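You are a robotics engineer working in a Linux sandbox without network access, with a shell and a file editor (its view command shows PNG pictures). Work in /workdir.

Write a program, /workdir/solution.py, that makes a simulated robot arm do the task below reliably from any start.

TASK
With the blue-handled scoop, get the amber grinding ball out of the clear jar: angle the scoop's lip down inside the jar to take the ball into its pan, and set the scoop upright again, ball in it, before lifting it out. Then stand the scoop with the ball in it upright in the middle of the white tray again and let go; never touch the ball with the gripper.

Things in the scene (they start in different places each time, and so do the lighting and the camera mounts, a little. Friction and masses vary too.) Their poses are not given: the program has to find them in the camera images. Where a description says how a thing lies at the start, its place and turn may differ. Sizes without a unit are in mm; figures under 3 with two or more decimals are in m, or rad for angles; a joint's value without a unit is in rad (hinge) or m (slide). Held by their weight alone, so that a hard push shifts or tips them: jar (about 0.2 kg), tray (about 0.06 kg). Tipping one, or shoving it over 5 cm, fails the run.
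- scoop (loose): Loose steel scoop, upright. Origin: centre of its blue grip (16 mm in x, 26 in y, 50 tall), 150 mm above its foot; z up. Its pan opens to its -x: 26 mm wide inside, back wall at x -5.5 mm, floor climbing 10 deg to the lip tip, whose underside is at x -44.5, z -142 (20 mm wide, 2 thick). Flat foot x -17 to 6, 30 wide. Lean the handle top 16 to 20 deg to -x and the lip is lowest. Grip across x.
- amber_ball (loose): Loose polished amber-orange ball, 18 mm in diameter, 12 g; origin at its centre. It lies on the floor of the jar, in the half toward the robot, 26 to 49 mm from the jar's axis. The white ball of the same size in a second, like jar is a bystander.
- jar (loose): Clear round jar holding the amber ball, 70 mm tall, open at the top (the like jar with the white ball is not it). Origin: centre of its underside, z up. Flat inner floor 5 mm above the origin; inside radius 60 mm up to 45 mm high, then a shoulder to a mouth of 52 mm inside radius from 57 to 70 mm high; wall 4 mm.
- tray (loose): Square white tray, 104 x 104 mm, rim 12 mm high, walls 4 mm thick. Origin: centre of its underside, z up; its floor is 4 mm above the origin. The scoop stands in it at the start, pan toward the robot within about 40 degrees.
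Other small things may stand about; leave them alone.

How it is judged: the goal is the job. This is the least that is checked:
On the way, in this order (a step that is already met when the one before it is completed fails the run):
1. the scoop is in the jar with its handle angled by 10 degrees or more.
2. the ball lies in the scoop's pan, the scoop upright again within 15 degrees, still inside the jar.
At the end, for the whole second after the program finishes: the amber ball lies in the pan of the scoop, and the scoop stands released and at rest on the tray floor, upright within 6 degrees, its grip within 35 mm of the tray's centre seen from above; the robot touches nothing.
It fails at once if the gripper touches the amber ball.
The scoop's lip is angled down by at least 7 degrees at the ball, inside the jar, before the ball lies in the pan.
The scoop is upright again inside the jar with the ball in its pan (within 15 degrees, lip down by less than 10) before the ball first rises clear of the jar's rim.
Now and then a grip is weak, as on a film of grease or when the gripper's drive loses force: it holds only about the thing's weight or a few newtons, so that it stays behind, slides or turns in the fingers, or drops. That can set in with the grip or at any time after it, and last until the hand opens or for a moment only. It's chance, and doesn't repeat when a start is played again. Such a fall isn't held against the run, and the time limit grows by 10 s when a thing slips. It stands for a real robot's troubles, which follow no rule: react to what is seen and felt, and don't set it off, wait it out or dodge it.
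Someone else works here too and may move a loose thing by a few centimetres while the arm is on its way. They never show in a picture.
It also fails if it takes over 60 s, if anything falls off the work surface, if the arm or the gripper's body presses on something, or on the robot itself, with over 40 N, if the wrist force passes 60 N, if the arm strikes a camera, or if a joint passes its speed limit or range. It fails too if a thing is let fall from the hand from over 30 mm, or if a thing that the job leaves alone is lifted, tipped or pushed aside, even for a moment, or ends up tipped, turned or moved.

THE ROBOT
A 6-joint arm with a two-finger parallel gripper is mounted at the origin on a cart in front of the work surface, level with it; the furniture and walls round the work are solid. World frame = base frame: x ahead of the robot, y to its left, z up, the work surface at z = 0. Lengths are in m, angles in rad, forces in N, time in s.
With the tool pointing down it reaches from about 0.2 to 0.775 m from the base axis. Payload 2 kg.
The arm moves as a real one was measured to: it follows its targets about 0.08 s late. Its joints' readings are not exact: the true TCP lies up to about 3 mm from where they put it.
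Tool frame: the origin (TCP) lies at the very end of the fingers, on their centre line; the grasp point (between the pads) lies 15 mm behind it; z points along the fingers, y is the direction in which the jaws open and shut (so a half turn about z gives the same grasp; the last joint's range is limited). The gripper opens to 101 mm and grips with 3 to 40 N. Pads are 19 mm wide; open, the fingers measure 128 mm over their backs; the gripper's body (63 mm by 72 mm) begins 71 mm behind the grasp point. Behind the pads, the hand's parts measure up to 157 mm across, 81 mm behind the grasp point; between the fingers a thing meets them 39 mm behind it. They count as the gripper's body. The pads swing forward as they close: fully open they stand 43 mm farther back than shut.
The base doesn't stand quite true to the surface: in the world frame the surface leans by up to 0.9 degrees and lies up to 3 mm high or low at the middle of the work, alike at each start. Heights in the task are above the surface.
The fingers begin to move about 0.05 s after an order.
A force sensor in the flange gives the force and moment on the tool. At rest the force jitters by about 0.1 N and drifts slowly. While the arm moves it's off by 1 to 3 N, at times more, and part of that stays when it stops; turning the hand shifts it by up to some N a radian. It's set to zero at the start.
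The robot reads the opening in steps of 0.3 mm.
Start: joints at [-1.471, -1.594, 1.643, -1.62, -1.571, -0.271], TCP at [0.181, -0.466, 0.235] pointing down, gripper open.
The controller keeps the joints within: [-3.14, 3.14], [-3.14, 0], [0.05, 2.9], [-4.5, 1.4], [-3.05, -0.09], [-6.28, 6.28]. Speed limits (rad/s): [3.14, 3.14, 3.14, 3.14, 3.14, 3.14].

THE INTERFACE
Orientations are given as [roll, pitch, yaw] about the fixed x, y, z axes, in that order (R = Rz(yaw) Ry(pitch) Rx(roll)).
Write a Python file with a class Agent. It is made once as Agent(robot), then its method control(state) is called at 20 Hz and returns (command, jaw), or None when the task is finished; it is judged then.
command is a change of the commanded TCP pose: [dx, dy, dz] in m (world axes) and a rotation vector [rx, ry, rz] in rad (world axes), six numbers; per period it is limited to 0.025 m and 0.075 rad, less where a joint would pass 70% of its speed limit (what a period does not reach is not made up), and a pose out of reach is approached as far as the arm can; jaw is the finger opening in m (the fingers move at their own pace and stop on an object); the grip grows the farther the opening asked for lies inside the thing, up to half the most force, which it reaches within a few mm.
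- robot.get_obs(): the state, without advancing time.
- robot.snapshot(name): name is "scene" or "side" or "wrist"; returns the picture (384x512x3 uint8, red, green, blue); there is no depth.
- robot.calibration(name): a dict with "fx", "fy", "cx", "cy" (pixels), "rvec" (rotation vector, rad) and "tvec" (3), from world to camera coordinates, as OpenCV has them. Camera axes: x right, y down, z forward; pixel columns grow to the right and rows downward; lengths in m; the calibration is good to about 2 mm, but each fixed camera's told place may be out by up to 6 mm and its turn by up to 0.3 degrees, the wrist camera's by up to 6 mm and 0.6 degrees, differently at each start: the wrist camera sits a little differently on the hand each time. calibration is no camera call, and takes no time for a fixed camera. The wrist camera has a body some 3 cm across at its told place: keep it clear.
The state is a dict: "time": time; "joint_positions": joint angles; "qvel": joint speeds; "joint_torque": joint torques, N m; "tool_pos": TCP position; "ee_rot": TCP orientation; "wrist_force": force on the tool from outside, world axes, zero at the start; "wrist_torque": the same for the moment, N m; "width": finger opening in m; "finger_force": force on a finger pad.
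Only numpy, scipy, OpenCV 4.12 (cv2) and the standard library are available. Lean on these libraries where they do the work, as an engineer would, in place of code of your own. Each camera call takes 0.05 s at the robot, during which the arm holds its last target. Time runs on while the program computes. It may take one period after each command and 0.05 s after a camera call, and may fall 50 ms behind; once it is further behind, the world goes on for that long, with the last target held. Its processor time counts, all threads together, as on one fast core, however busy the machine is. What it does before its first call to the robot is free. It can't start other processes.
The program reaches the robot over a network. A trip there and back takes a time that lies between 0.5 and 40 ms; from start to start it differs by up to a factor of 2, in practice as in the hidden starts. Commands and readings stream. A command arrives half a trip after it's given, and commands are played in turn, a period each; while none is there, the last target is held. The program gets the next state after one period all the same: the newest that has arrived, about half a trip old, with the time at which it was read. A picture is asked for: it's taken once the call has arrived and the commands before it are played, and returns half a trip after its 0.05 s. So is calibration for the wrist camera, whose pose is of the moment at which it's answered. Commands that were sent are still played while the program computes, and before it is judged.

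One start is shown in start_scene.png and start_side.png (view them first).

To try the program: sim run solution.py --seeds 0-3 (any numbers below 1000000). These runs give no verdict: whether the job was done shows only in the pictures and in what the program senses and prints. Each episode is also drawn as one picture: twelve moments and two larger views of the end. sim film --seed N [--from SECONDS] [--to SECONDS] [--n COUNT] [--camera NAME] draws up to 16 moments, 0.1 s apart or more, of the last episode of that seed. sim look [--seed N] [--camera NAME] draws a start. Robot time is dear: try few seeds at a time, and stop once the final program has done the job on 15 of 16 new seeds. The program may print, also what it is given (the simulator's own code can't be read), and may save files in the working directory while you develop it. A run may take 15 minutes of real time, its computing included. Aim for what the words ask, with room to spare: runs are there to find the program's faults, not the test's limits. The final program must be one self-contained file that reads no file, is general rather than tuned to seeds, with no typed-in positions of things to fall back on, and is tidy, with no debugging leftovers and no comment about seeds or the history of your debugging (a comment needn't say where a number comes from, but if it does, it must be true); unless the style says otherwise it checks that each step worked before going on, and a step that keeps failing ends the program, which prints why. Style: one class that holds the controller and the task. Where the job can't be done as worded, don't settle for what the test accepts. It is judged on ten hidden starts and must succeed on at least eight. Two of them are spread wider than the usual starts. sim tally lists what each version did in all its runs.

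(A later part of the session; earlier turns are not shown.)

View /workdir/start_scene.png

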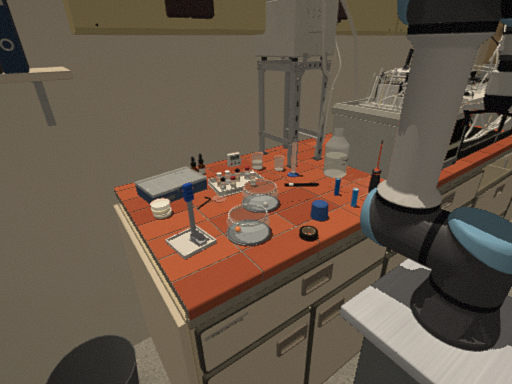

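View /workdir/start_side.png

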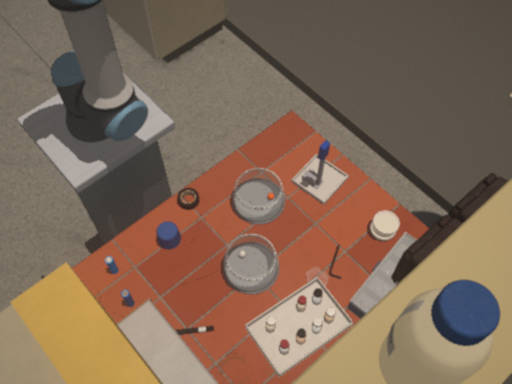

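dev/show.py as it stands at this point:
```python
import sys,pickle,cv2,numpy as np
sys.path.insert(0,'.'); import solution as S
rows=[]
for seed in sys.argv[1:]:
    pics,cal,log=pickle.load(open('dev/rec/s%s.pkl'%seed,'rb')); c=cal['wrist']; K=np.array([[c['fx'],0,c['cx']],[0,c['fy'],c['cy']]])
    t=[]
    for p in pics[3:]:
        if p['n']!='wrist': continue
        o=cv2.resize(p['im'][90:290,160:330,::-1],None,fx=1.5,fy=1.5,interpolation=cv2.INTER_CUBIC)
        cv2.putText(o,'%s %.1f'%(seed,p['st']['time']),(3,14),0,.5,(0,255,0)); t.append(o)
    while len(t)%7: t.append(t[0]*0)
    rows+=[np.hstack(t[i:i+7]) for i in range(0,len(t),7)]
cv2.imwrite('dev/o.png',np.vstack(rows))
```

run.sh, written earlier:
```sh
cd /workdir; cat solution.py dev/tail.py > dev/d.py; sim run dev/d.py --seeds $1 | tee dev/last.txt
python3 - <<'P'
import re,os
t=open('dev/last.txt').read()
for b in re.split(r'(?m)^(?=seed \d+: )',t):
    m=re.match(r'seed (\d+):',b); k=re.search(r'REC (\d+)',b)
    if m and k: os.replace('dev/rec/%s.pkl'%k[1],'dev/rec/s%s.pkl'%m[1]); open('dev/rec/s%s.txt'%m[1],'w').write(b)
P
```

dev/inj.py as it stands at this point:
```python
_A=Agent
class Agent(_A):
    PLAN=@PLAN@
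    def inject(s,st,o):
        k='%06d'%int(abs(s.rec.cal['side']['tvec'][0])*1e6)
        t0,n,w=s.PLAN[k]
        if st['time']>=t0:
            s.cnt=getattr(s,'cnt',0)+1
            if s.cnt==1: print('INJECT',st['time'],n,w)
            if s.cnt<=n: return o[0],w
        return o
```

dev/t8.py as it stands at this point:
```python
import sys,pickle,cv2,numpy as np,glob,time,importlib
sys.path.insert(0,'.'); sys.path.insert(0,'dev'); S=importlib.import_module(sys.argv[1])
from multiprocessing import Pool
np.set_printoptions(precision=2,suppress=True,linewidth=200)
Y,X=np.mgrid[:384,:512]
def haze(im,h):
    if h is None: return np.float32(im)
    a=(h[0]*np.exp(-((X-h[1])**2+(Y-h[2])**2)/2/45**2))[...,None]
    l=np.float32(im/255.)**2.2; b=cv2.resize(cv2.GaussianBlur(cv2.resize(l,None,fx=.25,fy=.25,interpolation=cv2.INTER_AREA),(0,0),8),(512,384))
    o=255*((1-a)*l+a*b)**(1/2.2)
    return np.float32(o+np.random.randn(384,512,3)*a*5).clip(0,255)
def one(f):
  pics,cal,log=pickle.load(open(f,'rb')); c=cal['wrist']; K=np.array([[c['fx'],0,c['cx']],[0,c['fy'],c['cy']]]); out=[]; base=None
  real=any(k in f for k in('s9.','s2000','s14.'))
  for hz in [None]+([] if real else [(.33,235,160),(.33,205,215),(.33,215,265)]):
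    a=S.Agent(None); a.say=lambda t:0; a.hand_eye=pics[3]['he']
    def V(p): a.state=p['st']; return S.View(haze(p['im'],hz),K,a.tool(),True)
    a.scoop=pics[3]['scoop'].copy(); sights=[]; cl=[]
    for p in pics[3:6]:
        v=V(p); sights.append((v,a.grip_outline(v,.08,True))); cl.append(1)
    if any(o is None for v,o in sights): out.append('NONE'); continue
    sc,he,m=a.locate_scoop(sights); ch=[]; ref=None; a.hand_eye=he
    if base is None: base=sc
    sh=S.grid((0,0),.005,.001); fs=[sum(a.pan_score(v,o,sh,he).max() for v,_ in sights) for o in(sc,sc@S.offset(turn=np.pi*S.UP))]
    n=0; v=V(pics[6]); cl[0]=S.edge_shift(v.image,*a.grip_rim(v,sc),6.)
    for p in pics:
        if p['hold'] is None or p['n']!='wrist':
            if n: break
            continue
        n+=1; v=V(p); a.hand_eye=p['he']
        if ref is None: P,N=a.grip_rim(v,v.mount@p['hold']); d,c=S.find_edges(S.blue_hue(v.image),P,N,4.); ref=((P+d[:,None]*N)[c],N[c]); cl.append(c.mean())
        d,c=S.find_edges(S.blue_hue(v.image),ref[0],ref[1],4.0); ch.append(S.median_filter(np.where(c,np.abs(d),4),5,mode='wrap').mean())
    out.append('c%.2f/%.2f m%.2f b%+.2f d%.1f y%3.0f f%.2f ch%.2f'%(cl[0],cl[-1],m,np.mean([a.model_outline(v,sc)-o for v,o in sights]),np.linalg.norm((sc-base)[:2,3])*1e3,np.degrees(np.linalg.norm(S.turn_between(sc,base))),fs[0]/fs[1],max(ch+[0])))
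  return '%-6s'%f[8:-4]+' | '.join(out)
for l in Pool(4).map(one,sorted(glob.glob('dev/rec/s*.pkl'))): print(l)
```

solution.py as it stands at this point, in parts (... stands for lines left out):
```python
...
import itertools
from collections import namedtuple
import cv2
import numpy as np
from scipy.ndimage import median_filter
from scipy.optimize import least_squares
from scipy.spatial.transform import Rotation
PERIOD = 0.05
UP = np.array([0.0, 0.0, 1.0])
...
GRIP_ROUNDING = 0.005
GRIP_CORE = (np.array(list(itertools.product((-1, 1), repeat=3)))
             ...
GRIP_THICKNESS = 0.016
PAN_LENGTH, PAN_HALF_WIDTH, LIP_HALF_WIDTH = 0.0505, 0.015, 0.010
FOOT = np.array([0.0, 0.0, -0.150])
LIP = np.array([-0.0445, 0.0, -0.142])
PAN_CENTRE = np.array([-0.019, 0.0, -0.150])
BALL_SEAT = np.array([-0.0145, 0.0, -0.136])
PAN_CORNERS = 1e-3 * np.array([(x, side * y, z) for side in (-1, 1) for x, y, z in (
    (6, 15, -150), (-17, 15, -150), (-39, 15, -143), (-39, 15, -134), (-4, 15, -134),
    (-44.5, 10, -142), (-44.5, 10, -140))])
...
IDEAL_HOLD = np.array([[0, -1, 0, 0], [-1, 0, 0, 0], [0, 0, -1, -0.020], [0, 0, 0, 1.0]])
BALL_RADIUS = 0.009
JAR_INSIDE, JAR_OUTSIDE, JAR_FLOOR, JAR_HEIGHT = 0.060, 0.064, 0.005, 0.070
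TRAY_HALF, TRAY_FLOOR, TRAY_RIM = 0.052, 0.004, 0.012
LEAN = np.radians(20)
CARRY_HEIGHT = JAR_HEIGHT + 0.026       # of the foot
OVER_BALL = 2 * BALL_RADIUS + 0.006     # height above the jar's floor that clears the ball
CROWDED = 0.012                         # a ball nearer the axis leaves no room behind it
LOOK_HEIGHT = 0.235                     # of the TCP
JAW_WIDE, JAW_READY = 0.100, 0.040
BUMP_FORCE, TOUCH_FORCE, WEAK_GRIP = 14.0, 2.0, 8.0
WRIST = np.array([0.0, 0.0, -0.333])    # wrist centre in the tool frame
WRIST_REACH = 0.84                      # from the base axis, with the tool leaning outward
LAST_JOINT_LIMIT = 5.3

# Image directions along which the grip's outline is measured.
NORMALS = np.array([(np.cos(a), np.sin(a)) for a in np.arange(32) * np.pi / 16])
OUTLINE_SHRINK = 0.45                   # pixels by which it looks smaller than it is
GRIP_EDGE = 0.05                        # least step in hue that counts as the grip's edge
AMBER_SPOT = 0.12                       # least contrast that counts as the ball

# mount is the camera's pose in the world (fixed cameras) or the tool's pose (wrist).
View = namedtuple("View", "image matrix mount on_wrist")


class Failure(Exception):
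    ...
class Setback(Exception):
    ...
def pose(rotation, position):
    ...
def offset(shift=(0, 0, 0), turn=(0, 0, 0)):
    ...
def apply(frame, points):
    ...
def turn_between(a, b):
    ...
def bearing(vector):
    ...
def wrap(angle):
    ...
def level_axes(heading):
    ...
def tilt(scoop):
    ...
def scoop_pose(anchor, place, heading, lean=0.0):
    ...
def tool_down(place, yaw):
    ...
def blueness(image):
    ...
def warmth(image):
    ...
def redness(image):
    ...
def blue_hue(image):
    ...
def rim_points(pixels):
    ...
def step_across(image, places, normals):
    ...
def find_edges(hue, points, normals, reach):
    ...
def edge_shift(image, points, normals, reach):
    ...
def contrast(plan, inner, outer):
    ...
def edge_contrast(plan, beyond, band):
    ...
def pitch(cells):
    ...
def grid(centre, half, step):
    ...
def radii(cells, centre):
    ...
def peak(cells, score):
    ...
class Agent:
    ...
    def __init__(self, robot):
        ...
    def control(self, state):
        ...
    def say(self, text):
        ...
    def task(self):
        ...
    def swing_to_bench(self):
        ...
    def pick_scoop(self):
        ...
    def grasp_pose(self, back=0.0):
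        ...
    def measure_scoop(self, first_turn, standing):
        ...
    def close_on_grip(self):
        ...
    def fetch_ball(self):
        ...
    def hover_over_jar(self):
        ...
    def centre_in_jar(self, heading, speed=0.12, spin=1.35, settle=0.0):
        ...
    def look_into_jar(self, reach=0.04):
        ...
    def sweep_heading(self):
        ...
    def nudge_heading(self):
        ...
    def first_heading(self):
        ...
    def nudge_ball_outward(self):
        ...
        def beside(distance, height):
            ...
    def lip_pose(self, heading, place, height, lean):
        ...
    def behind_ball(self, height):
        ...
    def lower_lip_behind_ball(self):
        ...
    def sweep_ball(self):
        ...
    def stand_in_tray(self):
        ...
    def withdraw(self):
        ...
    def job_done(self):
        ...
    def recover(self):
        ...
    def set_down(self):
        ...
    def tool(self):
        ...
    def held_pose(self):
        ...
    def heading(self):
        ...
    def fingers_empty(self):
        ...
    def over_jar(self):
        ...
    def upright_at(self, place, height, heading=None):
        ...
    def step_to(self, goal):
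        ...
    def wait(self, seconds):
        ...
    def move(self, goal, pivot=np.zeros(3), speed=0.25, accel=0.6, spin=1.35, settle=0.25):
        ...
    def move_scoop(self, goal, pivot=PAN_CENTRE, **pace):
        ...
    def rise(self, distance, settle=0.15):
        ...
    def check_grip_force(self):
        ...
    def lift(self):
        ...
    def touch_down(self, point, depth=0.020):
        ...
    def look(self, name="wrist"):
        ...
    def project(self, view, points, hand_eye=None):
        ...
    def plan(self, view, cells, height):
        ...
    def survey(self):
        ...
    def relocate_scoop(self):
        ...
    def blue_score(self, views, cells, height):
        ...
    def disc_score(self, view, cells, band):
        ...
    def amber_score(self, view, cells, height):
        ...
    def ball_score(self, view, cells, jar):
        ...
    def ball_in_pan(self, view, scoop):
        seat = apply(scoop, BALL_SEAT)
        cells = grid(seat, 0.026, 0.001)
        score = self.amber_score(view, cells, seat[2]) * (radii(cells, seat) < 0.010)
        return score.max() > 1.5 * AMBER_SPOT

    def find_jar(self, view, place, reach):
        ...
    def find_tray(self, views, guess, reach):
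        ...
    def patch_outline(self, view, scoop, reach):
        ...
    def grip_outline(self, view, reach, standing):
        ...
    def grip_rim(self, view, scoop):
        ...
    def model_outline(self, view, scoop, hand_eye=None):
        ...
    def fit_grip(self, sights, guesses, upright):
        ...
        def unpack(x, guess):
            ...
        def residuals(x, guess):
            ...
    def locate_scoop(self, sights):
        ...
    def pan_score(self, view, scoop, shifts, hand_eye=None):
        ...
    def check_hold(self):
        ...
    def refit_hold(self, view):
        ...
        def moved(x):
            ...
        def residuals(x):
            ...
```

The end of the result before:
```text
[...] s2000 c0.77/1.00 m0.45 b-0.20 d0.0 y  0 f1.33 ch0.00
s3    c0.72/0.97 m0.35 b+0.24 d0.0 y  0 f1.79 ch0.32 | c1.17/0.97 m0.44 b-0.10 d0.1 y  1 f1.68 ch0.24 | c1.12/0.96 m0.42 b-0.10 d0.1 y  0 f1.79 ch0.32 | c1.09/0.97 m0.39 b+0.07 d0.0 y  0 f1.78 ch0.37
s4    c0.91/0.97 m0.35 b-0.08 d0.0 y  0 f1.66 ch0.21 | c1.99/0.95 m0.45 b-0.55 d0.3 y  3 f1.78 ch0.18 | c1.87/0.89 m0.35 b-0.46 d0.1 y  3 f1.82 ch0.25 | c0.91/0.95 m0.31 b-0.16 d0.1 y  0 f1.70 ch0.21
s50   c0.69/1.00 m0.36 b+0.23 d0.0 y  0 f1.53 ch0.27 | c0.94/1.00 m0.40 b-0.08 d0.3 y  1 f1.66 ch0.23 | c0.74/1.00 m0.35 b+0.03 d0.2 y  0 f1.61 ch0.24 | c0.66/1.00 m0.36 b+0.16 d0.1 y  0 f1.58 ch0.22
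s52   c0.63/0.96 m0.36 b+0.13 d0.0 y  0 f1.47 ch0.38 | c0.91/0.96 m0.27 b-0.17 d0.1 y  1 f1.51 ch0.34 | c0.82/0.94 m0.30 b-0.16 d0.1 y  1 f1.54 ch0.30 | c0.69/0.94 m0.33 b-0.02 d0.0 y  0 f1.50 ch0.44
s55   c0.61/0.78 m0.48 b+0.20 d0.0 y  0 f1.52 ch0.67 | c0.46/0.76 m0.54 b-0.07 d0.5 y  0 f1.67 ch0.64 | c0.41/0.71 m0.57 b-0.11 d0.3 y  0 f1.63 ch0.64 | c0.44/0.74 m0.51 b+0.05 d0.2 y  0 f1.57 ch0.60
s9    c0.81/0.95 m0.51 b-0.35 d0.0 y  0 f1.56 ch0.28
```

```bash
cd /workdir; sed 's/@PLAN@/{"455971":(24.2,2,.0175),"392264":(14.4,60,.045)}/' dev/inj.py | sed "s/if s.cnt<=n: return o\[0\],w/if s.cnt<=n and (n<50 or s.cnt<14): return o[0],w/" > dev/i.py;  bash dev/run.sh 20,14 dev/i.py | grep -v -e printed; sim run solution.py --seeds 2000 | grep -v printed
```

```text
seed 20: ran (44.82 s, 0.09 s of it while the program computed)
  peaks (forces smoothed over 0.04 s; joint_speed as a share of its limit): {'wrist_N': 5.76, 'joint_speed': 0.41}
      7.2 s  gripped the scoop
     23.1 s  the ball is in the pan
    INJECT 24.2167 2 0.0175
     24.3 s  the grip has gone weak
     24.6 s  the scoop has left the fingers
     28.6 s  the views of the grip disagree by 2.5 pixels
     32.7 s  gripped the scoop
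     43.5 s  stopped: the amber ball is in neither jar
    REC 455971
seed 14: ran (44.55 s, 0.15 s of it while the program computed)
  peaks (forces smoothed over 0.04 s; joint_speed as a share of its limit): {'wrist_N': 25.07, 'joint_speed': 0.42}
      8.0 s  gripped the scoop
    INJECT 14.4167 60 0.045
     15.0 s  the scoop has moved in the fingers
     16.5 s  the hand ran into something
     23.8 s  gripped the scoop
     34.7 s  the ball is in the pan
     43.1 s  the grip is 9 mm from the tray's centre
     43.1 s  done: the scoop stands in the tray with the ball in its pan
    REC 392264
seed 14 drawn, picture: /workdir/pics/film_42_14.png
seed 20 drawn, picture: /workdir/pics/film_42_20.png
2 run
seed 2000: stopped at 60.00 s: out of time (60.0 s, 0.1 s of it while the program computed)
  peaks (forces smoothed over 0.04 s; joint_speed as a share of its limit): {'wrist_N': 4.73, 'joint_speed': 0.42}
      8.2 s  gripped the scoop
     24.6 s  the sweep missed the ball
     26.7 s  nudging the ball off the jar's axis
     41.7 s  the sweep missed the ball
     56.3 s  the sweep missed the ball
     58.4 s  nudging the ball off the jar's axis
seed 2000 drawn, picture: /workdir/pics/film_43_2000.png
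1 run
```

```bash
cd /workdir; sim film --seed 2000 --from 11 --to 41 --n 16 --camera wrist; python3 dev/show.py 20
```

View /workdir/dev/o.png

```text
picture: /workdir/pics/part_3_2000.png
```

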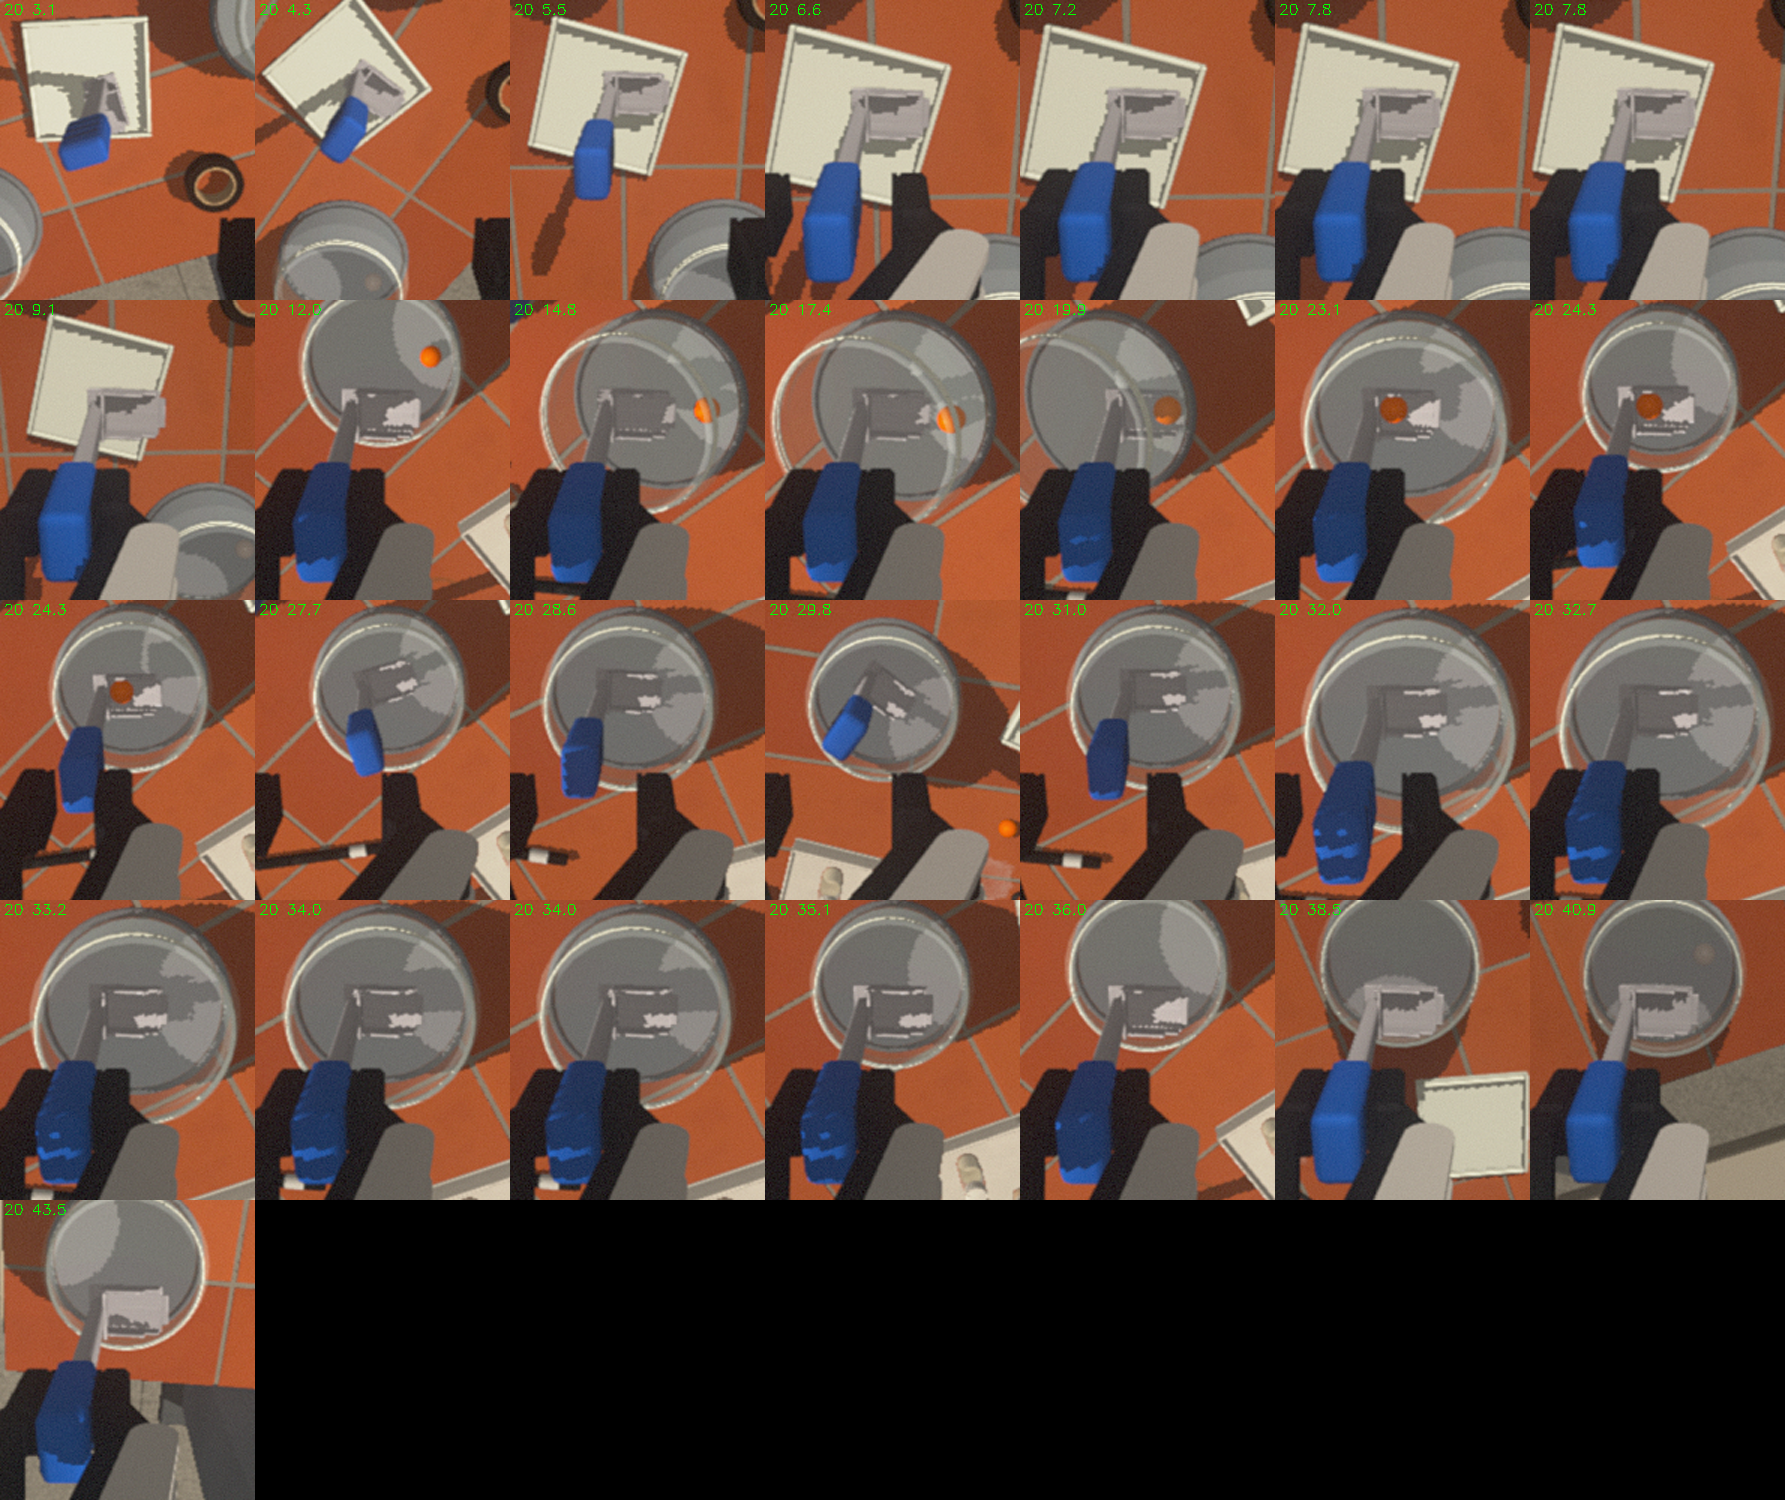

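View /workdir/pics/part_3_2000.png

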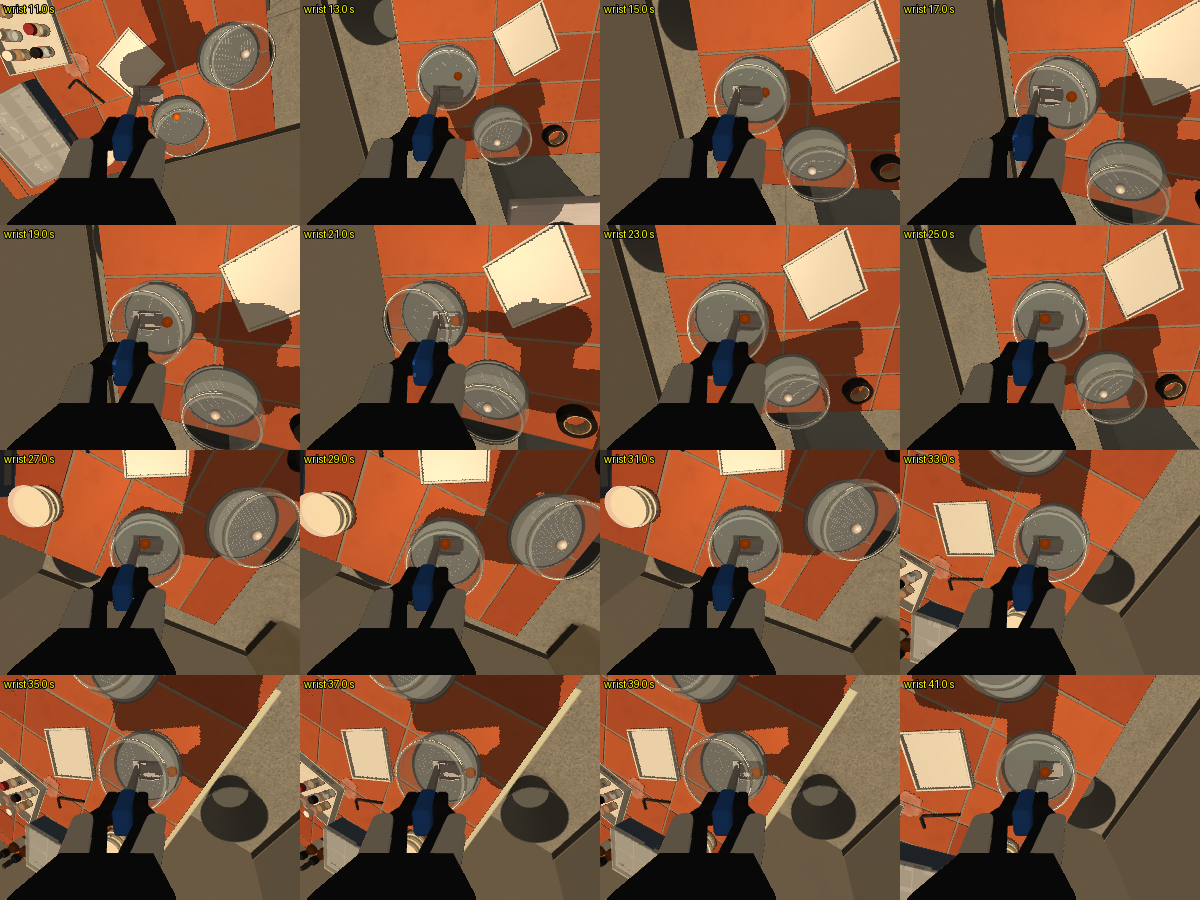

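```bash
cd /workdir; cat > dev/t9.py <<'E'
import sys,pickle,cv2,numpy as np,glob
sys.path.insert(0,'.'); import solution as S
from multiprocessing import Pool
exec(open('dev/t8.py').read().split("Y,X=")[1].split("def one")[0].join(["Y,X=",""]))
def one(f):
  pics,cal,log=pickle.load(open(f,'rb')); c=cal['wrist']; K=np.array([[c['fx'],0,c['cx']],[0,c['fy'],c['cy']]]); out=[]
  for hz in (None,(.4,240,160)):
    a=S.Agent(None); J=[];P=[];D=[]
    for p in pics:
        if p['hold'] is None or p['n']!='wrist' or 'jar' not in p: continue
        a.state=p['st']; a.hand_eye=p['he']; a.jar_floor=p['jf']; v=S.View(haze(p['im'],hz),K,a.tool(),True)
        sc=v.mount@p['hold']; seat=S.apply(sc,S.BALL_SEAT); cells=S.grid(seat,.026,.001)
        P.append((a.amber_score(v,cells,seat[2])*(S.radii(cells,seat)<.009)).max())
        if np.linalg.norm(S.apply(sc,S.PAN_CENTRE)[:2]-p['jar'])<.025:
            j=a.find_jar(v,p['jar'],.05); cells=S.grid(j,.072,.001); s=a.ball_score(v,cells,j); b,m=S.peak(cells,s)
            J.append((m,(s*(S.radii(cells,b)>.016)).max()))
    if not J: return f
    P=np.array(P);J=np.array(J); out.append('pan empty %.3f full %.2f  jar true %.2f false %.3f'%(P[P<.05].max(),P[P>=.05].min(initial=9),J[:2,0].min(),J[:,1].max()))
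  return '%-6s'%f[8:-4]+' | '.join(out)
for l in Pool(4).map(one,sorted(glob.glob('dev/rec/s*.pkl'))): print(l)
E
export OPENBLAS_NUM_THREADS=1; python3 dev/t9.py
```

```text
s10   pan empty 0.009 full 0.39  jar true 0.38 false 0.015 | pan empty 0.015 full 0.19  jar true 0.19 false 0.013
s100  pan empty 0.010 full 0.36  jar true 0.34 false 0.036 | pan empty 0.012 full 0.16  jar true 0.15 false 0.035
s101  pan empty 0.008 full 0.40  jar true 0.30 false 0.016 | pan empty 0.008 full 0.17  jar true 0.22 false 0.020
s102  pan empty 0.012 full 0.41  jar true 0.38 false 0.019 | pan empty 0.005 full 0.18  jar true 0.29 false 0.009
s103  pan empty 0.011 full 0.37  jar true 0.30 false 0.041 | pan empty 0.006 full 0.17  jar true 0.18 false 0.026
s104  pan empty 0.004 full 0.36  jar true 0.14 false 0.037 | pan empty 0.006 full 0.16  jar true 0.08 false 0.012
s105  pan empty 0.007 full 0.41  jar true 0.42 false 0.059 | pan empty 0.011 full 0.18  jar true 0.29 false 0.025
s106  pan empty 0.003 full 0.38  jar true 0.29 false 0.041 | pan empty 0.005 full 0.17  jar true 0.18 false 0.019
s107  pan empty 0.005 full 0.41  jar true 0.42 false 0.019 | pan empty 0.008 full 0.16  jar true 0.28 false 0.014
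s14   pan empty 0.008 full 0.35  jar true 0.34 false 0.018 | pan empty 0.010 full 0.13  jar true 0.19 false 0.024
dev/rec/s2.pkl
s20   pan empty 0.004 full 0.33  jar true 0.26 false 0.013 | pan empty 0.008 full 0.14  jar true 0.22 false 0.019
dev/rec/s2000.pkl
dev/rec/s3.pkl
s4    pan empty 0.016 full 0.39  jar true 0.20 false 0.035 | pan empty 0.007 full 0.13  jar true 0.10 false 0.026
s50   pan empty 0.007 full 0.39  jar true 0.39 false 0.044 | pan empty 0.014 full 0.18  jar true 0.19 false 0.019
s52   pan empty 0.004 full 0.41  jar true 0.26 false 0.040 | pan empty 0.003 full 0.20  jar true 0.19 false 0.015
s55   pan empty 0.010 full 0.40  jar true 0.17 false 0.040 | pan empty 0.008 full 0.12  jar true 0.07 false 0.025
s9    pan empty 0.006 full 0.35  jar true 0.38 false 0.019 | pan empty 0.007 full 0.15  jar true 0.22 false 0.023
```

```bash
cd /workdir; sed -i 's/^AMBER_SPOT = 0.12/AMBER_SPOT = 0.07/; s/> 1.5 \* AMBER_SPOT/> AMBER_SPOT/; s/(radii(cells, seat) < 0.010)/(radii(cells, seat) < 0.009)/' solution.py; sim run solution.py --seeds 2000 | grep -v printed; sim run solution.py --seeds 3000-3007 | tee dev/fin2.txt | grep -v -e printed
```

```text
seed 2000: ran (33.71 s, 0.08 s of it while the program computed)
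  peaks (forces smoothed over 0.04 s; joint_speed as a share of its limit): {'wrist_N': 4.22, 'joint_speed': 0.42}
      8.1 s  gripped the scoop
     24.6 s  the ball is in the pan
     32.3 s  the grip is 8 mm from the tray's centre
     32.3 s  done: the scoop stands in the tray with the ball in its pan
seed 2000 drawn, picture: /workdir/pics/film_44_2000.png
1 run
seed 3000: ran (38.83 s, 0.1 s of it while the program computed)
  peaks (forces smoothed over 0.04 s; joint_speed as a share of its limit): {'wrist_N': 7.29, 'joint_speed': 0.42}
      7.5 s  gripped the scoop
     12.6 s  nudging the ball off the jar's axis
     29.7 s  the ball is in the pan
     37.5 s  the grip is 11 mm from the tray's centre
     37.5 s  done: the scoop stands in the tray with the ball in its pan
seed 3001: ran (33.91 s, 0.1 s of it while the program computed)
  peaks (forces smoothed over 0.04 s; joint_speed as a share of its limit): {'wrist_N': 6.06, 'joint_speed': 0.41}
      8.6 s  gripped the scoop
     24.2 s  the ball is in the pan
     32.5 s  the grip is 9 mm from the tray's centre
     32.5 s  done: the scoop stands in the tray with the ball in its pan
seed 3002: ran (32.88 s, 0.09 s of it while the program computed)
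  peaks (forces smoothed over 0.04 s; joint_speed as a share of its limit): {'wrist_N': 7.74, 'joint_speed': 0.42}
      8.1 s  gripped the scoop
     23.5 s  the ball is in the pan
     31.5 s  the grip is 9 mm from the tray's centre
     31.5 s  done: the scoop stands in the tray with the ball in its pan
seed 3003: ran (32.7 s, 0.09 s of it while the program computed)
  peaks (forces smoothed over 0.04 s; joint_speed as a share of its limit): {'wrist_N': 5.95, 'joint_speed': 0.4}
      7.3 s  gripped the scoop
     23.6 s  the ball is in the pan
     31.3 s  the grip is 9 mm from the tray's centre
     31.3 s  done: the scoop stands in the tray with the ball in its pan
seed 3004: ran (38.13 s, 0.09 s of it while the program computed)
  peaks (forces smoothed over 0.04 s; joint_speed as a share of its limit): {'wrist_N': 4.83, 'joint_speed': 0.41}
      7.4 s  gripped the scoop
     12.5 s  nudging the ball off the jar's axis
     29.1 s  the ball is in the pan
     36.8 s  the grip is 8 mm from the tray's centre
     36.8 s  done: the scoop stands in the tray with the ball in its pan
seed 3005: ran (42.19 s, 0.09 s of it while the program computed)
  peaks (forces smoothed over 0.04 s; joint_speed as a share of its limit): {'wrist_N': 5.77, 'joint_speed': 0.35}
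      7.7 s  gripped the scoop
      7.8 s  the grip has gone weak
     12.9 s  the grip is 18 mm from the tray's centre
     15.9 s  gripped the scoop
     32.1 s  the ball is in the pan
     40.8 s  the grip is 8 mm from the tray's centre
     40.8 s  done: the scoop stands in the tray with the ball in its pan
seed 3006: ran (32.01 s, 0.1 s of it while the program computed)
  peaks (forces smoothed over 0.04 s; joint_speed as a share of its limit): {'wrist_N': 2.79, 'joint_speed': 0.47}
      7.5 s  gripped the scoop
     22.9 s  the ball is in the pan
     30.6 s  the grip is 8 mm from the tray's centre
     30.6 s  done: the scoop stands in the tray with the ball in its pan
seed 3007: ran (31.62 s, 0.09 s of it while the program computed)
  peaks (forces smoothed over 0.04 s; joint_speed as a share of its limit): {'wrist_N': 2.08, 'joint_speed': 0.38}
      7.3 s  gripped the scoop
     22.6 s  the ball is in the pan
     30.2 s  the grip is 9 mm from the tray's centre
     30.2 s  done: the scoop stands in the tray with the ball in its pan
seed 3000 drawn, picture: /workdir/pics/film_52_3000.png
seed 3001 drawn, picture: /workdir/pics/film_52_3001.png
seed 3002 drawn, picture: /workdir/pics/film_52_3002.png
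seed 3003 drawn, picture: /workdir/pics/film_52_3003.png
seed 3004 drawn, picture: /workdir/pics/film_52_3004.png
seed 3005 drawn, picture: /workdir/pics/film_52_3005.png
seed 3006 drawn, picture: /workdir/pics/film_52_3006.png
seed 3007 drawn, picture: /workdir/pics/film_52_3007.png
8 run
```

```bash
cd /workdir; sim run solution.py --seeds 3008-3015 | tee dev/fin3.txt | grep -v -e printed; python3 -c "
import cv2,numpy as np,glob
t=[]
for s in range(3000,3016):
    im=cv2.imread(sorted(glob.glob('pics/film_*_%d.png'%s))[-1]); o=np.hstack([im[765:965,180:380],cv2.resize(im[765:1075,730:1100],(240,200))]); cv2.putText(o,str(s),(3,14),0,.5,(0,255,0)); t.append(o)
cv2.imwrite('dev/o.png',np.vstack([np.hstack(t[i:i+4]) for i in range(0,16,4)]))"; sim tally | tail -8
```

View /workdir/dev/o.png

```text
seed 3008: ran (32.67 s, 0.1 s of it while the program computed)
  peaks (forces smoothed over 0.04 s; joint_speed as a share of its limit): {'wrist_N': 3.99, 'joint_speed': 0.54}
      7.4 s  gripped the scoop
     23.3 s  the ball is in the pan
     31.3 s  the grip is 8 mm from the tray's centre
     31.3 s  done: the scoop stands in the tray with the ball in its pan
seed 3009: ran (33.17 s, 0.1 s of it while the program computed)
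  peaks (forces smoothed over 0.04 s; joint_speed as a share of its limit): {'wrist_N': 6.04, 'joint_speed': 0.47}
      8.5 s  gripped the scoop
     24.1 s  the ball is in the pan
     31.8 s  the grip is 8 mm from the tray's centre
     31.8 s  done: the scoop stands in the tray with the ball in its pan
seed 3010: ran (35.31 s, 0.11 s of it while the program computed)
  peaks (forces smoothed over 0.04 s; joint_speed as a share of its limit): {'wrist_N': 5.36, 'joint_speed': 0.43}
      8.8 s  gripped the scoop
     26.4 s  the ball is in the pan
     34.0 s  the grip is 7 mm from the tray's centre
     34.0 s  done: the scoop stands in the tray with the ball in its pan
seed 3011: ran (31.02 s, 0.1 s of it while the program computed)
  peaks (forces smoothed over 0.04 s; joint_speed as a share of its limit): {'wrist_N': 4.1, 'joint_speed': 0.35}
      7.3 s  gripped the scoop
     22.0 s  the ball is in the pan
     29.6 s  the grip is 8 mm from the tray's centre
     29.6 s  done: the scoop stands in the tray with the ball in its pan
seed 3012: ran (32.76 s, 0.13 s of it while the program computed)
  peaks (forces smoothed over 0.04 s; joint_speed as a share of its limit): {'wrist_N': 5.79, 'joint_speed': 0.55}
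      7.6 s  gripped the scoop
     23.3 s  the ball is in the pan
     31.4 s  the grip is 6 mm from the tray's centre
     31.4 s  done: the scoop stands in the tray with the ball in its pan
seed 3013: ran (33.7 s, 0.09 s of it while the program computed)
  peaks (forces smoothed over 0.04 s; joint_speed as a share of its limit): {'wrist_N': 4.61, 'joint_speed': 0.41}
      8.2 s  gripped the scoop
     24.7 s  the ball is in the pan
     32.3 s  the grip is 10 mm from the tray's centre
     32.3 s  done: the scoop stands in the tray with the ball in its pan
seed 3014: ran (31.9 s, 0.12 s of it while the program computed)
  peaks (forces smoothed over 0.04 s; joint_speed as a share of its limit): {'wrist_N': 7.98, 'joint_speed': 0.37}
      7.0 s  gripped the scoop
     22.9 s  the ball is in the pan
     30.5 s  the grip is 9 mm from the tray's centre
     30.5 s  done: the scoop stands in the tray with the ball in its pan
seed 3015: ran (30.59 s, 0.09 s of it while the program computed)
  peaks (forces smoothed over 0.04 s; joint_speed as a share of its limit): {'wrist_N': 9.41, 'joint_speed': 0.34}
      7.2 s  gripped the scoop
     21.5 s  the ball is in the pan
     29.2 s  the grip is 9 mm from the tray's centre
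     29.2 s  done: the scoop stands in the tray with the ball in its pan
seed 3008 drawn, picture: /workdir/pics/film_60_3008.png
seed 3009 drawn, picture: /workdir/pics/film_60_3009.png
seed 3010 drawn, picture: /workdir/pics/film_60_3010.png
seed 3011 drawn, picture: /workdir/pics/film_60_3011.png
seed 3012 drawn, picture: /workdir/pics/film_60_3012.png
seed 3013 drawn, picture: /workdir/pics/film_60_3013.png
seed 3014 drawn, picture: /workdir/pics/film_60_3014.png
seed 3015 drawn, picture: /workdir/pics/film_60_3015.png
8 run
version 7, dev/d.py: 4 runs, on seeds 9-10,14,20; peak wrist force 29 N, highest fall 34 mm, largest shift of a thing to be left alone 0 mm
version 8, dev/d.py: 8 runs, on seeds 100-107; peak wrist force 8 N, highest fall 1 mm, largest shift of a thing to be left alone 0 mm
version 9, dev/d.py: 2 runs, on seeds 9,20; peak wrist force 7 N, highest fall 1 mm, largest shift of a thing to be left alone 0 mm
version 10, solution.py: 8 runs, on seeds 2000-2007; peak wrist force 8 N, highest fall 1 mm, largest shift of a thing to be left alone 0 mm
version 11, dev/d.py: 1 runs, on seeds 2000; peak wrist force 1 N, highest fall 0 mm, largest shift of a thing to be left alone 0 mm
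version 12, dev/d.py: 2 runs, on seeds 14,20; peak wrist force 25 N, highest fall 119 mm, largest shift of a thing to be left alone 0 mm
version 13, solution.py: 1 runs, on seeds 2000; peak wrist force 5 N, highest fall 14 mm, largest shift of a thing to be left alone 0 mm
version 14, solution.py as it stands: 17 runs, on seeds 2000,3000-3015; peak wrist force 9 N, highest fall 1 mm, largest shift of a thing to be left alone 0 mm
```

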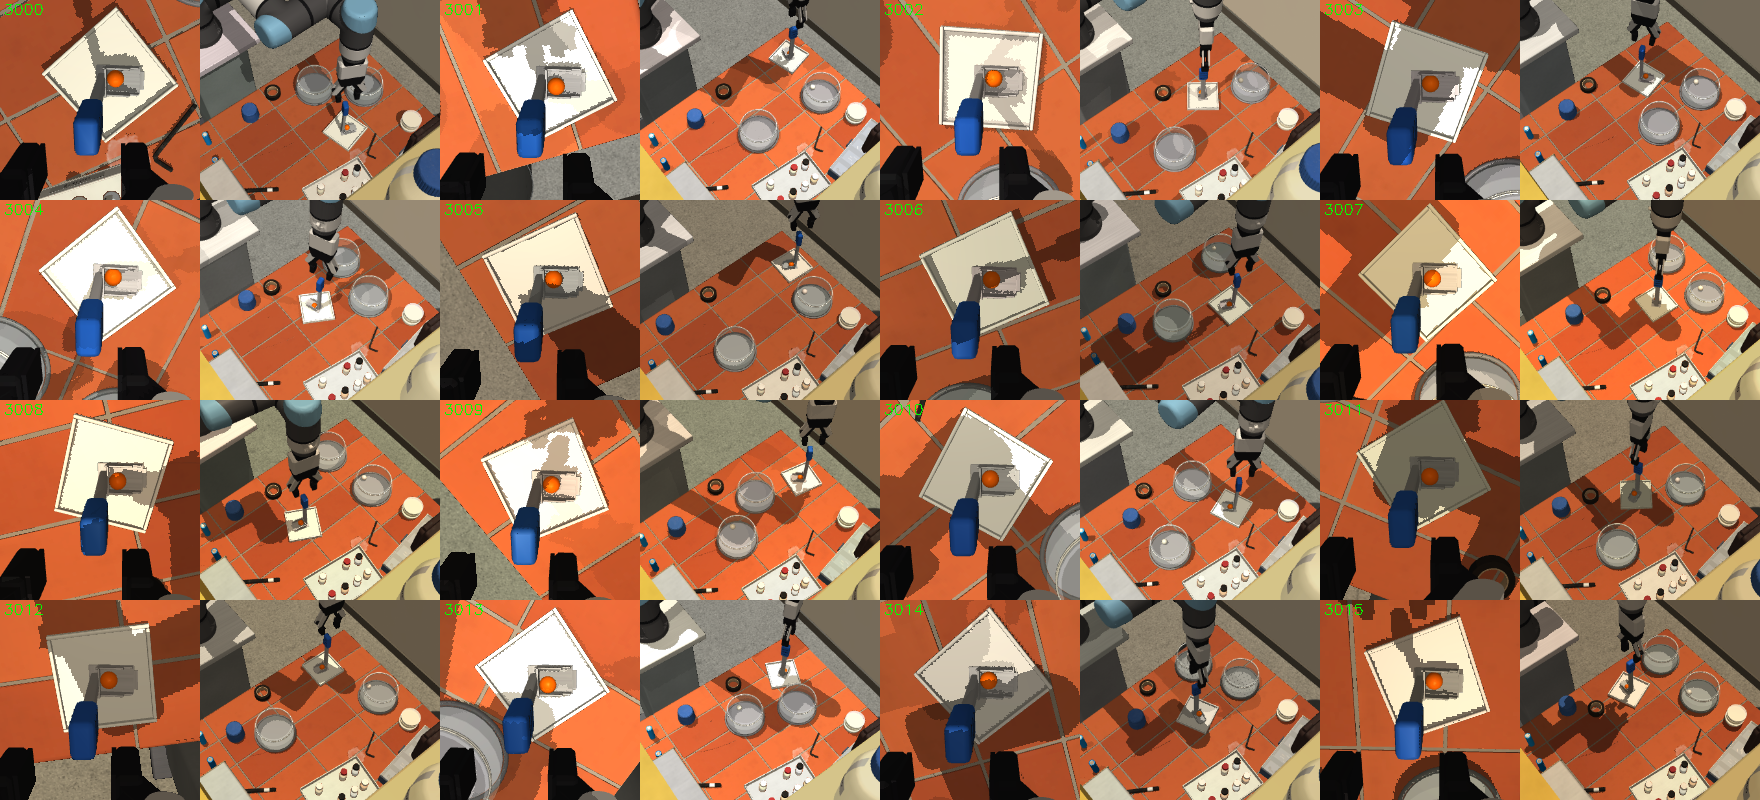

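```bash
cd /workdir; sim tally; grep -n -i -e dbg -e seed -e 'open(' -e pickle solution.py; wc -l solution.py; python3 - <<'E'
import ast,re
s=open('solution.py').read(); t=ast.parse(s)
names=[n.name for n in ast.walk(t) if isinstance(n,ast.FunctionDef)]+[x.id for n in t.body if isinstance(n,ast.Assign) for x in ast.walk(n.targets[0]) if isinstance(x,ast.Name)]
print([n for n in names if len(re.findall(r'\b%s\b'%n,s))<2])
E
```

```text
versions 1-2: 5 runs
version 3, dev/d.py: 2 runs, on seeds 2-3; peak wrist force 8 N, highest fall 0 mm, largest shift of a thing to be left alone 0 mm
version 4, dev/d.py: 3 runs, on seeds 9,50,55; peak wrist force 7 N, highest fall 1 mm, largest shift of a thing to be left alone 0 mm
version 5, dev/d.py: 6 runs, on seeds 4,9-10,14,20,52; peak wrist force 25 N, highest fall 43 mm, largest shift of a thing to be left alone 0 mm
version 6, dev/d.py: 1 runs, on seeds 52; peak wrist force 5 N, highest fall 1 mm, largest shift of a thing to be left alone 0 mm
version 7, dev/d.py: 4 runs, on seeds 9-10,14,20; peak wrist force 29 N, highest fall 34 mm, largest shift of a thing to be left alone 0 mm
version 8, dev/d.py: 8 runs, on seeds 100-107; peak wrist force 8 N, highest fall 1 mm, largest shift of a thing to be left alone 0 mm
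version 9, dev/d.py: 2 runs, on seeds 9,20; peak wrist force 7 N, highest fall 1 mm, largest shift of a thing to be left alone 0 mm
version 10, solution.py: 8 runs, on seeds 2000-2007; peak wrist force 8 N, highest fall 1 mm, largest shift of a thing to be left alone 0 mm
version 11, dev/d.py: 1 runs, on seeds 2000; peak wrist force 1 N, highest fall 0 mm, largest shift of a thing to be left alone 0 mm
version 12, dev/d.py: 2 runs, on seeds 14,20; peak wrist force 25 N, highest fall 119 mm, largest shift of a thing to be left alone 0 mm
version 13, solution.py: 1 runs, on seeds 2000; peak wrist force 5 N, highest fall 14 mm, largest shift of a thing to be left alone 0 mm
version 14, solution.py as it stands: 17 runs, on seeds 2000,3000-3015; peak wrist force 9 N, highest fall 1 mm, largest shift of a thing to be left alone 0 mm
916 solution.py
['__init__', 'control']
```

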